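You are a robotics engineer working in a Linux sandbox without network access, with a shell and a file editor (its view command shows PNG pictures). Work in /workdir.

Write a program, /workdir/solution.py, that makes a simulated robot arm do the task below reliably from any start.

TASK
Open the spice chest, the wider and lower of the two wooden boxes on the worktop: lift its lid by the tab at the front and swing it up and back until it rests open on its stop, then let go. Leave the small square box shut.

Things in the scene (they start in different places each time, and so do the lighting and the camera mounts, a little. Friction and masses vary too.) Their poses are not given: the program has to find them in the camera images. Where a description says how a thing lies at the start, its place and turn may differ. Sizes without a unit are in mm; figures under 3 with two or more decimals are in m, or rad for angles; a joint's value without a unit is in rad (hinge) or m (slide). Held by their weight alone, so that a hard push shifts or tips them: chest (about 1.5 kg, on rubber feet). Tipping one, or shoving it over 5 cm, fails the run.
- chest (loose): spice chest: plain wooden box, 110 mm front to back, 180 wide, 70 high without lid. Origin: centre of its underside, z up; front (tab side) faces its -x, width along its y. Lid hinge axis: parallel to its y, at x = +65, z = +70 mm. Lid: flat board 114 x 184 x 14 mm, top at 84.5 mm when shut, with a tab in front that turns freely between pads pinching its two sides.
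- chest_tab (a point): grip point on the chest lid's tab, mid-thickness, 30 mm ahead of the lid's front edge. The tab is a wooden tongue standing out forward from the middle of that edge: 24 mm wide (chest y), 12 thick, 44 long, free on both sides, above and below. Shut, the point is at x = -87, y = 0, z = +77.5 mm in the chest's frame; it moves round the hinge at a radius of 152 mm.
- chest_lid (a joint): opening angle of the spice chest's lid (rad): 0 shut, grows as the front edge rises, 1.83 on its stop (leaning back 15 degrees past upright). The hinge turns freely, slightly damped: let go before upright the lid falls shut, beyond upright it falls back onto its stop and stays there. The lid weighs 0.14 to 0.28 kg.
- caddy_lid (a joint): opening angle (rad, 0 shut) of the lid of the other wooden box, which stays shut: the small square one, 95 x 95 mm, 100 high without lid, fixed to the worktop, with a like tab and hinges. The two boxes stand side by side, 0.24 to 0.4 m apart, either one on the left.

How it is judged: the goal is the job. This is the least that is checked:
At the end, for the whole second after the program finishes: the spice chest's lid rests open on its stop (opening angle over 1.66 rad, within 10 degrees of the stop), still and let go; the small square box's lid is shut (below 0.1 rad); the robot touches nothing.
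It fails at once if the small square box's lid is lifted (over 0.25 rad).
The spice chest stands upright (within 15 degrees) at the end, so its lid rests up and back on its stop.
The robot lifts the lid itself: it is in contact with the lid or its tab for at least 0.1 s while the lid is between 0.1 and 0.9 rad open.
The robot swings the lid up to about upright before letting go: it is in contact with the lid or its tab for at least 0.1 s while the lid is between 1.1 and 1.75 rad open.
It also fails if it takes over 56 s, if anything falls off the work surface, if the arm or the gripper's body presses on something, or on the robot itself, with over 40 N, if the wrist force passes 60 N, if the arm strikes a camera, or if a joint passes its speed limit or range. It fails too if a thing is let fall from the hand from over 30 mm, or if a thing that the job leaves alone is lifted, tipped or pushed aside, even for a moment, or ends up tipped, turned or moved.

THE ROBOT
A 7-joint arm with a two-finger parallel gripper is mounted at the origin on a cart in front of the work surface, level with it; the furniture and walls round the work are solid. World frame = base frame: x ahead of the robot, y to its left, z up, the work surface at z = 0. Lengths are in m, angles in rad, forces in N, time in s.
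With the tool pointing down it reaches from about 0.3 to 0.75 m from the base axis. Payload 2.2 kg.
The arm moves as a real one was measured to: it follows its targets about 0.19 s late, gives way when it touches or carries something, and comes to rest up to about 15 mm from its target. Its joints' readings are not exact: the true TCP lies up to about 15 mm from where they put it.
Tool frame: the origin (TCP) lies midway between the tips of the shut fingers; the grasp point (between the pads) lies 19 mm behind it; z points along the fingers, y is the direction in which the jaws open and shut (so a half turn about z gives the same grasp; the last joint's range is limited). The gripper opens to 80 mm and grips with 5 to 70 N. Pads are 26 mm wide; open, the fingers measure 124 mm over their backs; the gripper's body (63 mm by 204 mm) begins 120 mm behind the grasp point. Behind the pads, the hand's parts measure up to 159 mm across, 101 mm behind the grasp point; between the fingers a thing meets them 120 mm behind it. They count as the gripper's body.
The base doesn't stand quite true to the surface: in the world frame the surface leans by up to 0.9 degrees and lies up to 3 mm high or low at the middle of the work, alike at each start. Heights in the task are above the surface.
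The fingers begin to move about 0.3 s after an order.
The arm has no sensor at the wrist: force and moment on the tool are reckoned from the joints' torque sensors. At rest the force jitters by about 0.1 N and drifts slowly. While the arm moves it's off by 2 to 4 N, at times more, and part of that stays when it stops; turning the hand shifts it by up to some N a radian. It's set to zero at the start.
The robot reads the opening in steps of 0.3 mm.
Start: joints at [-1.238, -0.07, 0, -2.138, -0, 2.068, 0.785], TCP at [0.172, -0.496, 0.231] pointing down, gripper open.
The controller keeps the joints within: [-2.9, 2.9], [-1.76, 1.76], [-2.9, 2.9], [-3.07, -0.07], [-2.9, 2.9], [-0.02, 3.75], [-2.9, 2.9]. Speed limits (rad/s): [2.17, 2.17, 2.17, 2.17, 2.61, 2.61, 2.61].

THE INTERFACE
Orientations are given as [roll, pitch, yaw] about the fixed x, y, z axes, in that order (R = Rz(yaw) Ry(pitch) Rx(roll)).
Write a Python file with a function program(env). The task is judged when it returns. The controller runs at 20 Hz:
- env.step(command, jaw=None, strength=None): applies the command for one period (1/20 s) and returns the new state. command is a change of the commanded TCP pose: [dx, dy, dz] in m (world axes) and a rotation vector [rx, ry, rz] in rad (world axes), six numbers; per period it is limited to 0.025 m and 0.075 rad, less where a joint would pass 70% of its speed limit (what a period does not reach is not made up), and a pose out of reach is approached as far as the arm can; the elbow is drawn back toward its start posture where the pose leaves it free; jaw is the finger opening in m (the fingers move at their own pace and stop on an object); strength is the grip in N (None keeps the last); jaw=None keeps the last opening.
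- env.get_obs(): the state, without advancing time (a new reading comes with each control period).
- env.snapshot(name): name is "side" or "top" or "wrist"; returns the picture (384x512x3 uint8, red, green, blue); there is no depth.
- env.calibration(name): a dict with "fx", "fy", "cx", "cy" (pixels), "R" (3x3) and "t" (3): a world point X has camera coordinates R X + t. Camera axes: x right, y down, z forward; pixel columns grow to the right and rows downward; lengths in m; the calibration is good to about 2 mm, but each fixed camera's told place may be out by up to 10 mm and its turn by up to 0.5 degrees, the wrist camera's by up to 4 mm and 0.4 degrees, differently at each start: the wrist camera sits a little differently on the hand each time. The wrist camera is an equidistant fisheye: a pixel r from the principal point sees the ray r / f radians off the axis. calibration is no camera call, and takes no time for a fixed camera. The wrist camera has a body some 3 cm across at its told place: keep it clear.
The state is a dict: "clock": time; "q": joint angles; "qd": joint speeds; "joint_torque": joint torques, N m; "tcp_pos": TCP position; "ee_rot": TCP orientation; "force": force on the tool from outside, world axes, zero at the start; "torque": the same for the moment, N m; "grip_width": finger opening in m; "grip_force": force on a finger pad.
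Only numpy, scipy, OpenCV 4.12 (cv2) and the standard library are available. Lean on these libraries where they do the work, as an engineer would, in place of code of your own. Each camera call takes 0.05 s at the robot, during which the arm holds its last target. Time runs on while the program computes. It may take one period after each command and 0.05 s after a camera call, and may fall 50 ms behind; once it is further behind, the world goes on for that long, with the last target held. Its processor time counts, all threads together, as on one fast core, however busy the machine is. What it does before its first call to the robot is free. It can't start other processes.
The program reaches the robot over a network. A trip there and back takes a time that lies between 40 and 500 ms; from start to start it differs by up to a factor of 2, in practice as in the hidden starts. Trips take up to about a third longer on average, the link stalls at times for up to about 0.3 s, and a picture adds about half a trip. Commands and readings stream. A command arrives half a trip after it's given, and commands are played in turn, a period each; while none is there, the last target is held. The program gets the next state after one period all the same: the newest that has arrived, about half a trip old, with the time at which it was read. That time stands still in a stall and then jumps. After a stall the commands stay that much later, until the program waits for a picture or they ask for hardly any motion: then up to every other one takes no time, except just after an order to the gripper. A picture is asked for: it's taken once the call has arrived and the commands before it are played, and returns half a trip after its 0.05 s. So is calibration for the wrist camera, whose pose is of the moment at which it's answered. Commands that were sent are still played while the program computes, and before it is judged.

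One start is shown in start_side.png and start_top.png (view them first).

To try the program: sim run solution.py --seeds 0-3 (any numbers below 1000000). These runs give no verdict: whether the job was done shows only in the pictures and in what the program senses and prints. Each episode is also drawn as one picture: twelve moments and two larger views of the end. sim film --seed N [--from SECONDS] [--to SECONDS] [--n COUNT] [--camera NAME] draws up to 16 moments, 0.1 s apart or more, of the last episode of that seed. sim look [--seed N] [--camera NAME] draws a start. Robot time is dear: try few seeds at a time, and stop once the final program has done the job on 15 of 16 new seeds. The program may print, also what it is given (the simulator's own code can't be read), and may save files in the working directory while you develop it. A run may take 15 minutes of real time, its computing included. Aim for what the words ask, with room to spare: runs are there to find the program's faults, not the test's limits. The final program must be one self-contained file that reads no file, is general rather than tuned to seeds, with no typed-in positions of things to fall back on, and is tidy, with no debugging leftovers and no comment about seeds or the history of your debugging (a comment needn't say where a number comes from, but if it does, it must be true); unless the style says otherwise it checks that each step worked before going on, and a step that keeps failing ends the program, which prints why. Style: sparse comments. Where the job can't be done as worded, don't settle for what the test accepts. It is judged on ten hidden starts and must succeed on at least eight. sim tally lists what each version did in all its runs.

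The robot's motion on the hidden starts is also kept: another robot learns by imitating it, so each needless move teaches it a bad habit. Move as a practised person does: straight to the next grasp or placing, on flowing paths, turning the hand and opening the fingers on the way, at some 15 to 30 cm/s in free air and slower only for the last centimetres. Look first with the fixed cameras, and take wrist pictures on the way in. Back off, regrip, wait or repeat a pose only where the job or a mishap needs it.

View /workdir/start_side.png

View /workdir/start_top.png

```bash
cd /workdir; ls -la; sim --help; nproc; python3 -c "import cv2,scipy,numpy;print(cv2.__version__,scipy.__version__,numpy.__version__)"
```

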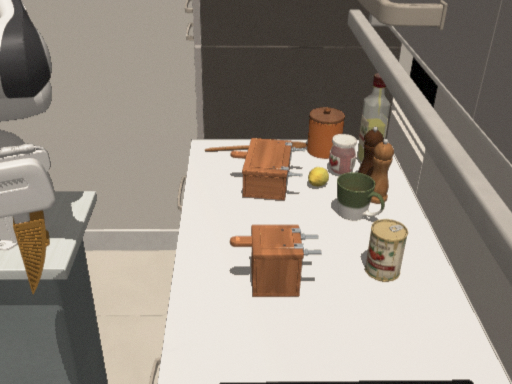

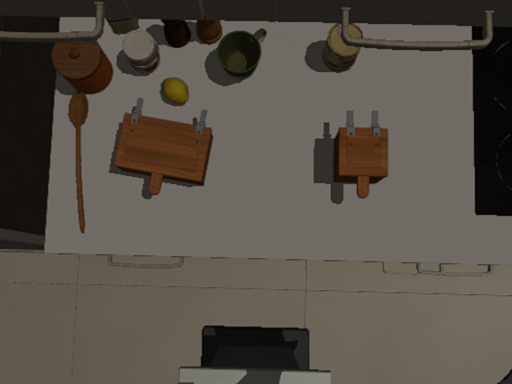

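```text
total 504
drwxr-xr-x  3 agent agent   4096 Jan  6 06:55 .
drwxr-xr-x 23 root  root    4096 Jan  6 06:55 ..
drwxr-xr-x  2 agent agent   4096 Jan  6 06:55 pics
-rw-r--r--  1 agent agent 280279 Jan  1  1970 start_side.png
-rw-r--r--  1 agent agent 217983 Jan  1  1970 start_top.png
usage: sim [-h] {run,look,film,tally} ...

positional arguments:
  {run,look,film,tally}

options:
  -h, --help            show this help message and exit
4
4.12.0 1.16.1 2.3.5
```

```bash
cd /workdir; sim run --help; sim look --help; sim film --help; for s in 1 2 3; do sim look --seed $s; done; ls pics
```

```text
usage: sim run [-h] [--seeds SEEDS] [--film] program

positional arguments:
  program

options:
  -h, --help     show this help message and exit
  --seeds SEEDS
  --film
usage: sim look [-h] [--seed SEED] [--camera CAMERA]

options:
  -h, --help       show this help message and exit
  --seed SEED
  --camera CAMERA
usage: sim film [-h] [--seed SEED] [--from START] [--to STOP] [--n N]
                [--camera CAMERA]

options:
  -h, --help       show this help message and exit
  --seed SEED
  --from START
  --to STOP
  --n N
  --camera CAMERA
picture: /workdir/pics/look_1.png
picture: /workdir/pics/look_2.png
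picture: /workdir/pics/look_3.png
look_1.png
look_2.png
look_3.png
```

View /workdir/pics/look_1.png

View /workdir/pics/look_2.png

View /workdir/pics/look_3.png

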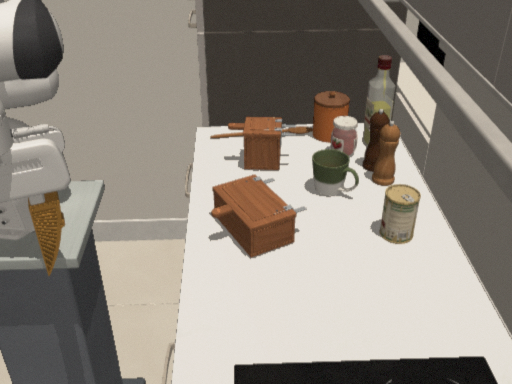

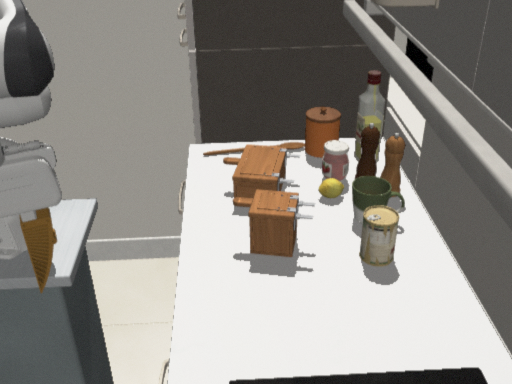

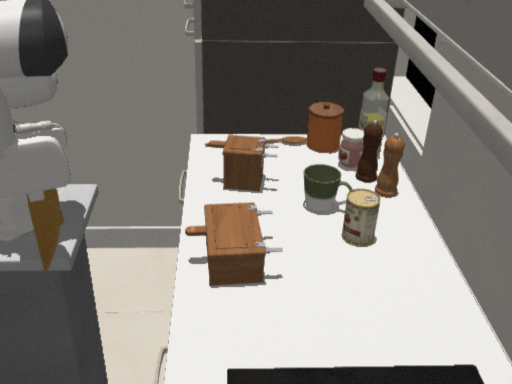

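```bash
cd /workdir; mkdir -p data; cat > probe.py <<'E'
import numpy as np, pickle, os, time
def program(env):
    d={'obs':env.get_obs()}
    for n in ('top','side','wrist'):
        d[n]=env.snapshot(n); d[n+'_cal']=env.calibration(n)
        print(n, env.get_obs()['clock'])
    k=len(os.listdir('data'))
    pickle.dump(d,open('data/p%d.pkl'%time.time_ns(),'wb'))
    np.set_printoptions(precision=4,suppress=True)
    for n in ('top','side','wrist'):
        c=d[n+'_cal']; print(n,c,-np.array(c['R']).T@np.array(c['t']))
    print(d['obs'])
E
sim run probe.py --seeds 0-0; ls data pics
```

```text
seed 0: ran (2.61 s)
  peaks (forces smoothed over 0.04 s; joint_speed as a share of its limit): {'wrist_N': 0.04, 'joint_speed': 0.0}
  printed:
    top 0.2583
    side 0.6167
    wrist 1.2083
    top {'fx': 652.6330319993173, 'fy': 652.6330319993173, 'cx': 252.05523013875526, 'cy': 186.8101633365528, 'R': array([[-0.0002, -1.    , -0.0085],
           [-0.9898,  0.0014, -0.1422],
           [ 0.1422,  0.0084, -0.9898]]), 't': array([0.0301, 0.5588, 1.3229])} [0.365  0.0183 1.3891]
    side {'fx': 562.7656948504697, 'fy': 562.7656948504697, 'cx': 249.43365755975154, 'cy': 184.79732791736578, 'R': array([[ 0.9983, -0.0558, -0.0189],
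           [-0.0443, -0.4992, -0.8654],
           [ 0.0388,  0.8647, -0.5008]]), 't': array([-0.5265,  0.1015,  1.3261])} [ 0.4785 -1.1253  0.742 ]
    wrist {'fx': 314.47725221000564, 'fy': 314.47725221000564, 'cx': 257.38815447009534, 'cy': 188.1104410303787, 'R': array([[-0.9449, -0.3273,  0.0007],
           [-0.3189,  0.9211,  0.2233],
           [-0.0737,  0.2108, -0.9748]]), 't': array([0.0106, 0.4838, 0.5377])} [ 0.2039 -0.5555  0.4161]
    {'clock': 0.0, 'q': array([-1.238 , -0.0694,  0.0001, -2.1373, -0.    ,  2.0678,  0.785 ]), 'qd': array([-0.0026, -0.0008, -0.002 ,  0.0003,  0.0013,  0.0035,  0.0005]), 'joint_torque': array([ -0.2426, -27.5449,  -0.3198,  22.6385,   0.569 ,   2.3851,
            -0.0341]), 'tcp_pos': array([ 0.1716, -0.4964,  0.231 ]), 'ee_rot': array([ 3.1416,  0.0001, -1.2379]), 'force': array([0., 0., 0.]), 'torque': array([-0.0037, -0.0024, -0.0055]), 'grip_force': 0.0, 'grip_width': 0.080388}
1 run
data:
p1799218554744259290.pkl

pics:
look_1.png
look_2.png
look_3.png
```

```bash
cd /workdir; sim run probe.py --seeds 1-11 | grep -E "seed|top [0-9]|side [0-9]"; cat > mont.py <<'E'
import pickle,glob,cv2,numpy as np
D=[pickle.load(open(f,'rb')) for f in sorted(glob.glob('data/p*.pkl'))]
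for n in ('top','side'):
    im=np.vstack([np.hstack([d[n] for d in D[i:i+4]]) for i in (0,4,8)])
    cv2.imwrite('pics/m_%s.png'%n,im[...,::-1])
cv2.imwrite('pics/w.png',cv2.resize(D[0]['wrist'][...,::-1],None,fx=2,fy=2))
E
python3 mont.py
```

View /workdir/pics/m_top.png

View /workdir/pics/m_side.png

View /workdir/pics/w.png

```text
seed 1: ran (2.61 s)
    top 0.2417
    side 0.6333
seed 2: ran (2.33 s)
    top 0.2083
    side 0.5
seed 3: ran (2.67 s)
    top 0.2583
    side 0.625
seed 4: ran (2.28 s)
    top 0.2083
    side 0.4667
seed 5: ran (2.77 s)
    top 0.2917
    side 0.6833
seed 6: ran (2.18 s)
    top 0.1833
    side 0.4333
seed 7: ran (2.33 s)
    top 0.2
    side 0.5
seed 8: ran (2.45 s)
    top 0.25
    side 0.5583
seed 9: ran (2.7 s)
    top 0.2833
    side 0.6583
seed 10: ran (2.56 s)
    top 0.225
    side 0.5667
seed 11: ran (2.56 s)
    top 0.2583
    side 0.5917
```

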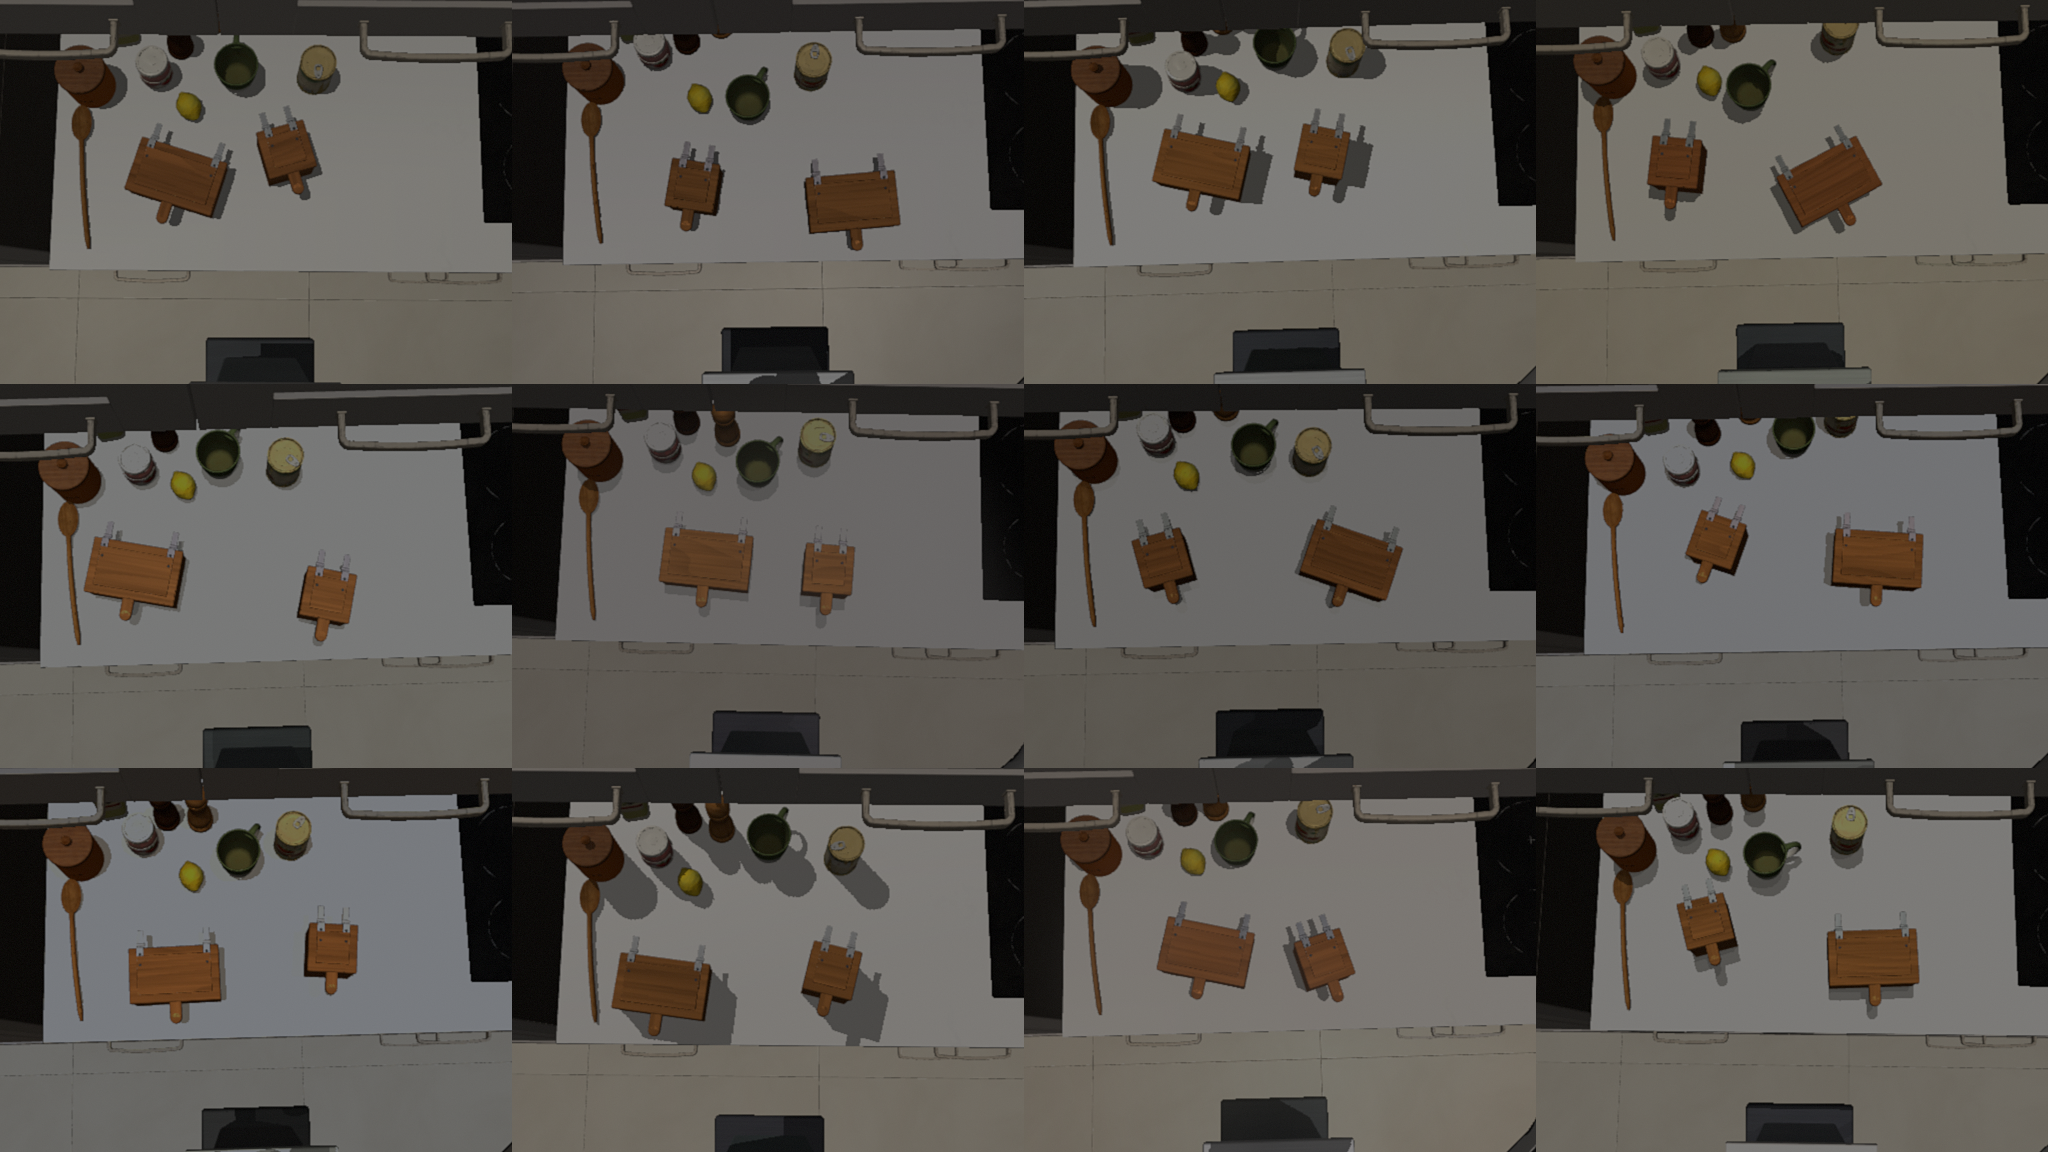

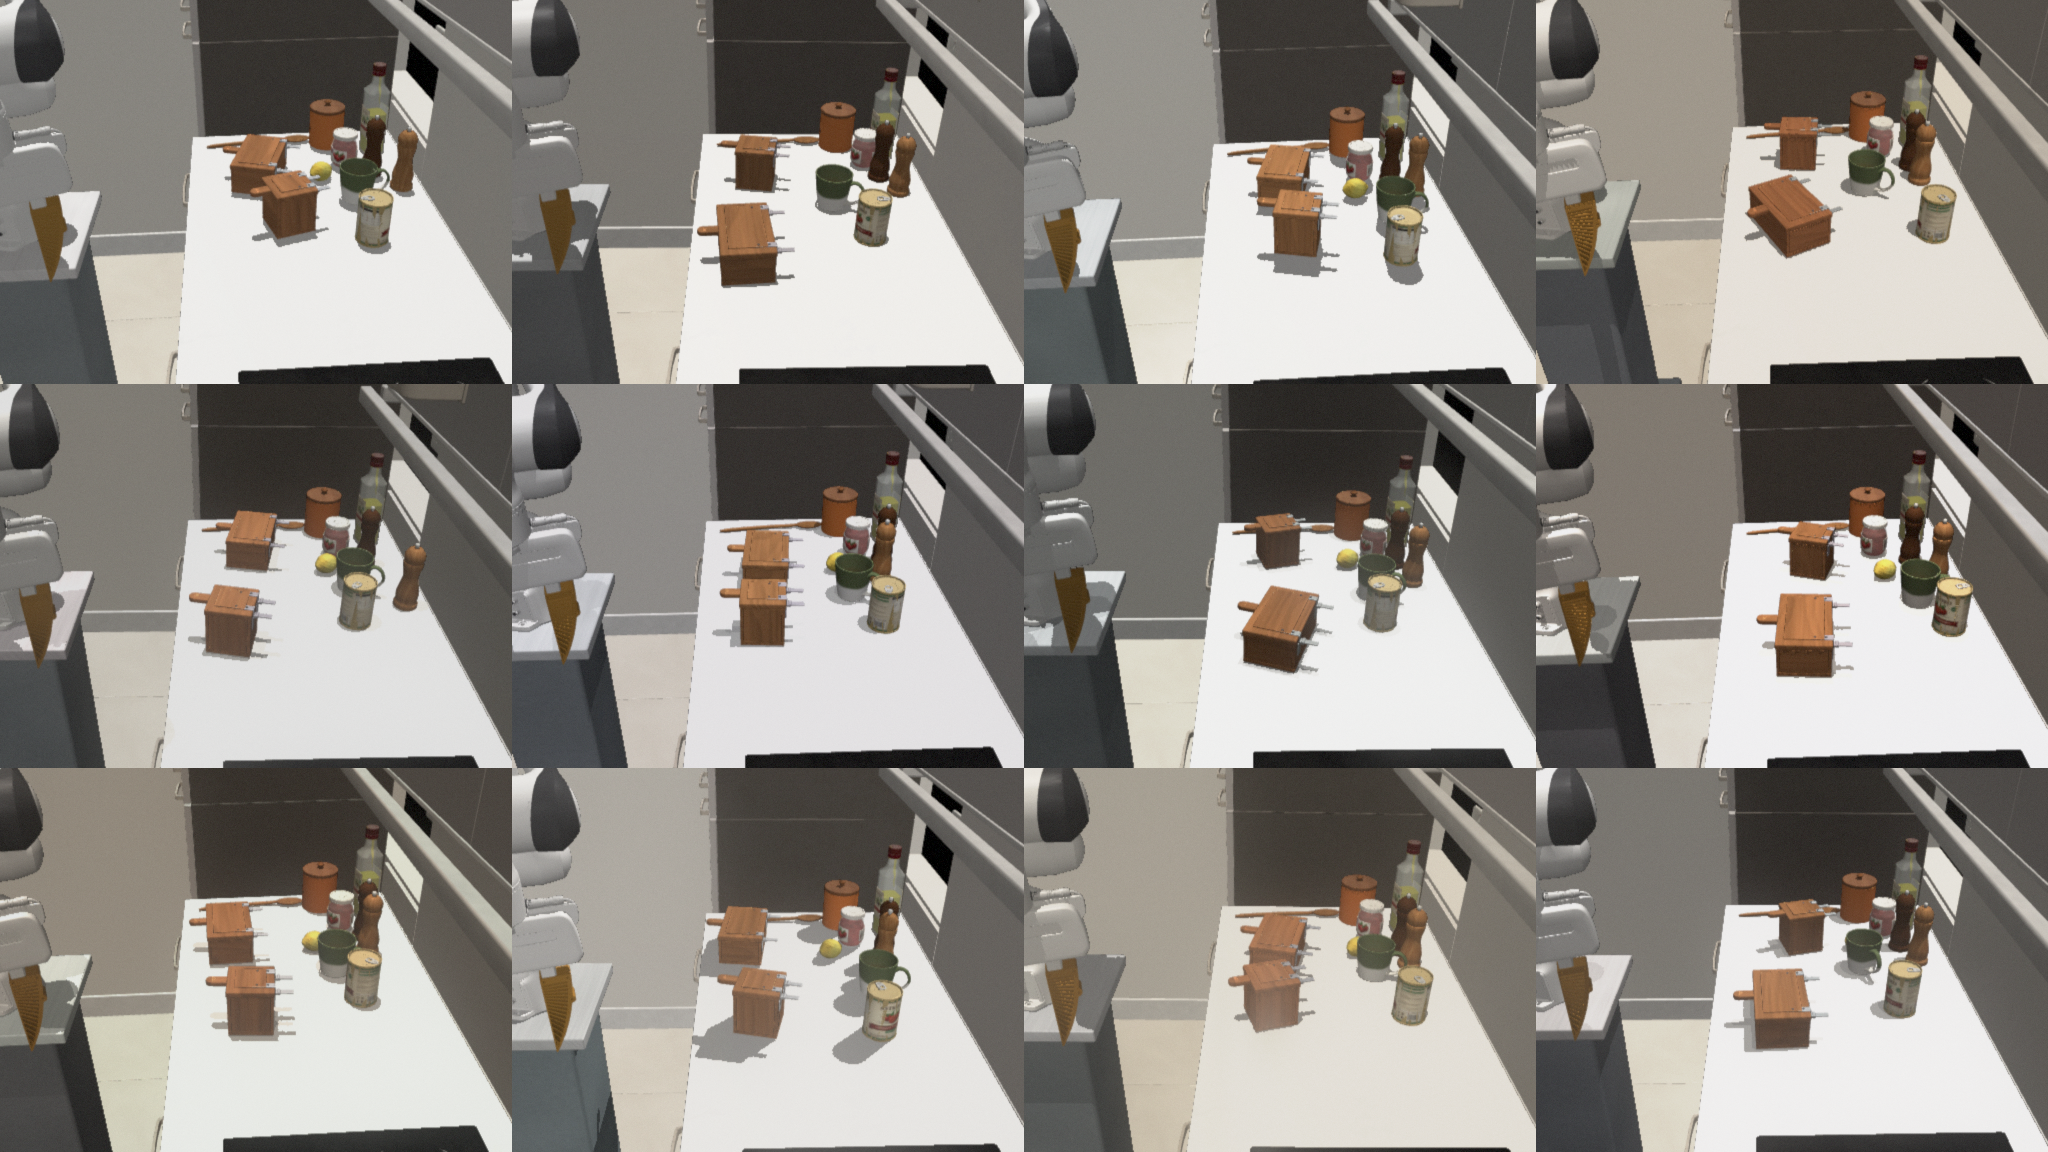

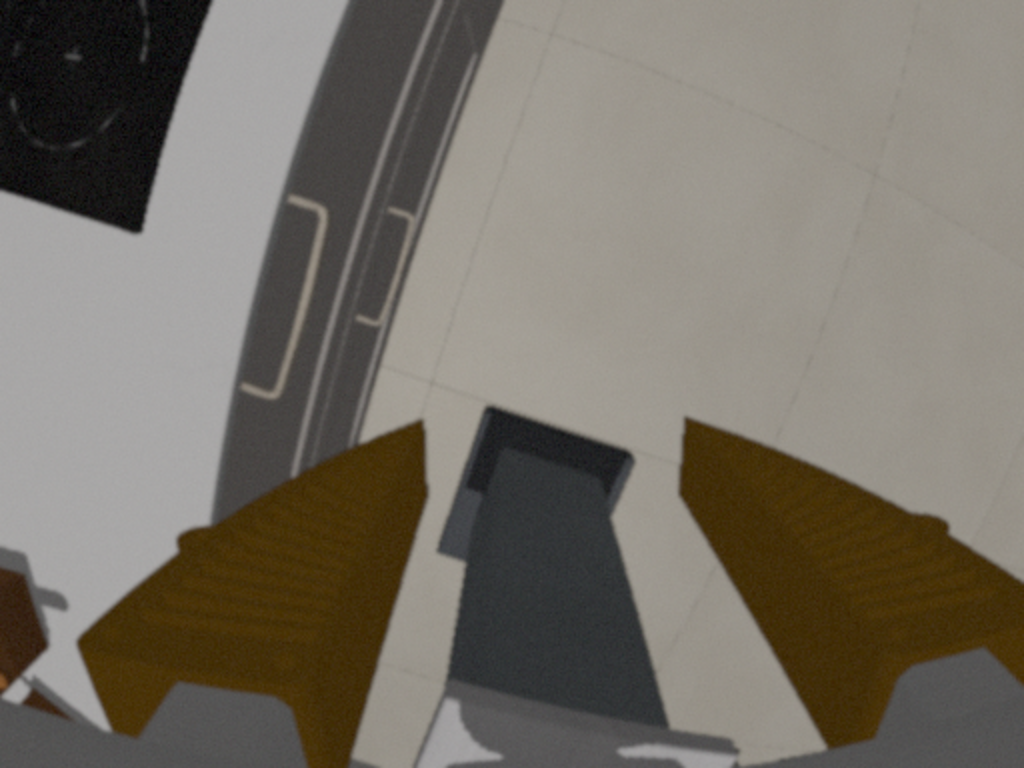

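```bash
cd /workdir; cat > geo.py <<'E'
import pickle,glob,cv2,numpy as np
from scipy.spatial.transform import Rotation as Ro
np.set_printoptions(precision=4,suppress=True)
D=[pickle.load(open(f,'rb')) for f in sorted(glob.glob('data/p*.pkl'))]
def ray(c,u,v):
    R=c['R'];return -R.T@c['t'],R.T@np.array([(u-c['cx'])/c['fx'],(v-c['cy'])/c['fy'],1])
d=D[0]
o1,r1=ray(d['top_cal'],256,34)
for uv in [(352,15),(430,115),(511,222)]:
    o2,r2=ray(d['side_cal'],*uv)
    s=np.linalg.solve(np.c_[r1[[0,2]],-r2[[0,2]]],(o2-o1)[[0,2]]);print(o2+s[1]*r2)
o,r=ray(d['top_cal'],430,54);print('handle',[o+r*(z-o[2])/r[2] for z in (.45,.5,.55,.6)])
for d in D:
    R=Ro.from_euler('xyz',d['obs']['ee_rot']).as_matrix();c=d['wrist_cal']
    print(R.T@(-c['R'].T@c['t']-d['obs']['tcp_pos']),Ro.from_matrix(R.T@c['R'].T).as_euler('xyz',degrees=True),c['fx'],c['cx'],c['cy'])
im=np.hstack([cv2.resize(D[i]['top'][110:260,90:290],None,fx=4,fy=4,interpolation=cv2.INTER_CUBIC) for i in (0,8)])
cv2.imwrite('pics/z.png',cv2.convertScaleAbs(im[...,::-1],alpha=1.6))
for d in D:
    h=cv2.cvtColor(d['top'],cv2.COLOR_RGB2HSV);m=(h[...,1]>90)&(h[...,2]>35);m[:120]=0;m[:,:100]=0;m[270:]=0
    print(np.percentile(h[m],[5,50,95],axis=0).T.ravel(),h[245,400], cv2.cvtColor(d['wrist'],cv2.COLOR_RGB2HSV)[270,150])
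E
python3 geo.py
```

View /workdir/pics/z.png

```text
[ 0.7133 -0.1174  0.4982]
[ 0.7225 -0.5173  0.4747]
[ 0.729  -0.7216  0.458 ]
handle [array([ 0.7   , -0.2397,  0.45  ]), array([ 0.6822, -0.2259,  0.5   ]), array([ 0.6643, -0.2122,  0.55  ]), array([ 0.6465, -0.1985,  0.6   ])]
[ 0.0664 -0.0112 -0.1851] [-12.8952   0.0388  89.9698] 314.47725221000564 257.38815447009534 188.1104410303787
[ 0.0664 -0.0112 -0.1851] [-12.8956   0.0394  89.9698] 314.47725221000564 257.38815447009534 188.1104410303787
[ 0.0664 -0.0112 -0.1851] [-12.8961   0.0386  89.971 ] 314.47725221000564 257.38815447009534 188.1104410303787
[ 0.0664 -0.0112 -0.1851] [-12.8955   0.0389  89.9703] 314.47725221000564 257.38815447009534 188.1104410303787
[ 0.0664 -0.0112 -0.1851] [-12.8958   0.039   89.9709] 314.47725221000564 257.38815447009534 188.1104410303787
[ 0.0664 -0.0112 -0.1851] [-12.8962   0.0385  89.9701] 314.47725221000564 257.38815447009534 188.1104410303787
[ 0.0664 -0.0112 -0.1851] [-12.8945   0.039   89.9699] 314.47725221000564 257.38815447009534 188.1104410303787
[ 0.0664 -0.0112 -0.1851] [-12.8949   0.0391  89.971 ] 314.47725221000564 257.38815447009534 188.1104410303787
[ 0.0664 -0.0112 -0.1851] [-12.8965   0.0393  89.9692] 314.47725221000564 257.38815447009534 188.1104410303787
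[ 0.0664 -0.0112 -0.1851] [-12.8953   0.0391  89.9701] 314.47725221000564 257.38815447009534 188.1104410303787
[ 0.0664 -0.0112 -0.1851] [-12.8951   0.0391  89.9704] 314.47725221000564 257.38815447009534 188.1104410303787
[ 0.0664 -0.0112 -0.1851] [-12.897    0.0385  89.9714] 314.47725221000564 257.38815447009534 188.1104410303787
[ 12.  13.  14. 162. 173. 182.  63.  79.  89.] [ 25  12 124] [ 21 248  72]
[ 13.  14.  14. 164. 173. 183.  60.  75.  82.] [ 23   9 119] [ 19 214  75]
[ 13.  14.  15. 169. 178. 187.  71.  86.  93.] [ 23   8 126] [ 20 255  74]
[ 12.  13.  13. 165. 184. 193.  65.  80.  87.] [ 21  27 121] [ 21 253 124]
[ 13.  14.  14. 164. 170. 177.  85. 106. 114.] [  0   0 120] [ 18 217 101]
[ 13.  13.  14. 135. 152. 159.  76.  92. 100.] [ 15  10 106] [ 20 221  74]
[ 13.  13.  14. 170. 180. 190.  61.  72.  81.] [ 20   7 106] [ 20 198  63]
[ 13.  14.  14. 170. 181. 190.  74.  92. 101.] [105   9 117] [ 18 208  87]
[ 12.65  13.    14.   167.   180.   188.    82.   103.   113.  ] [107  14 126] [ 18 246  81]
[ 13.   14.   15.  165.  176.  185.   65.9  82.   90. ] [ 20  12 123] [ 18 201  80]
[ 11.  12.  13. 134. 155. 163.  72.  92.  99.] [ 17  19 123] [ 20 237  72]
[ 13.  14.  15. 170. 179. 188.  75.  94. 103.] [ 20   6 123] [ 20 255  95]
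```

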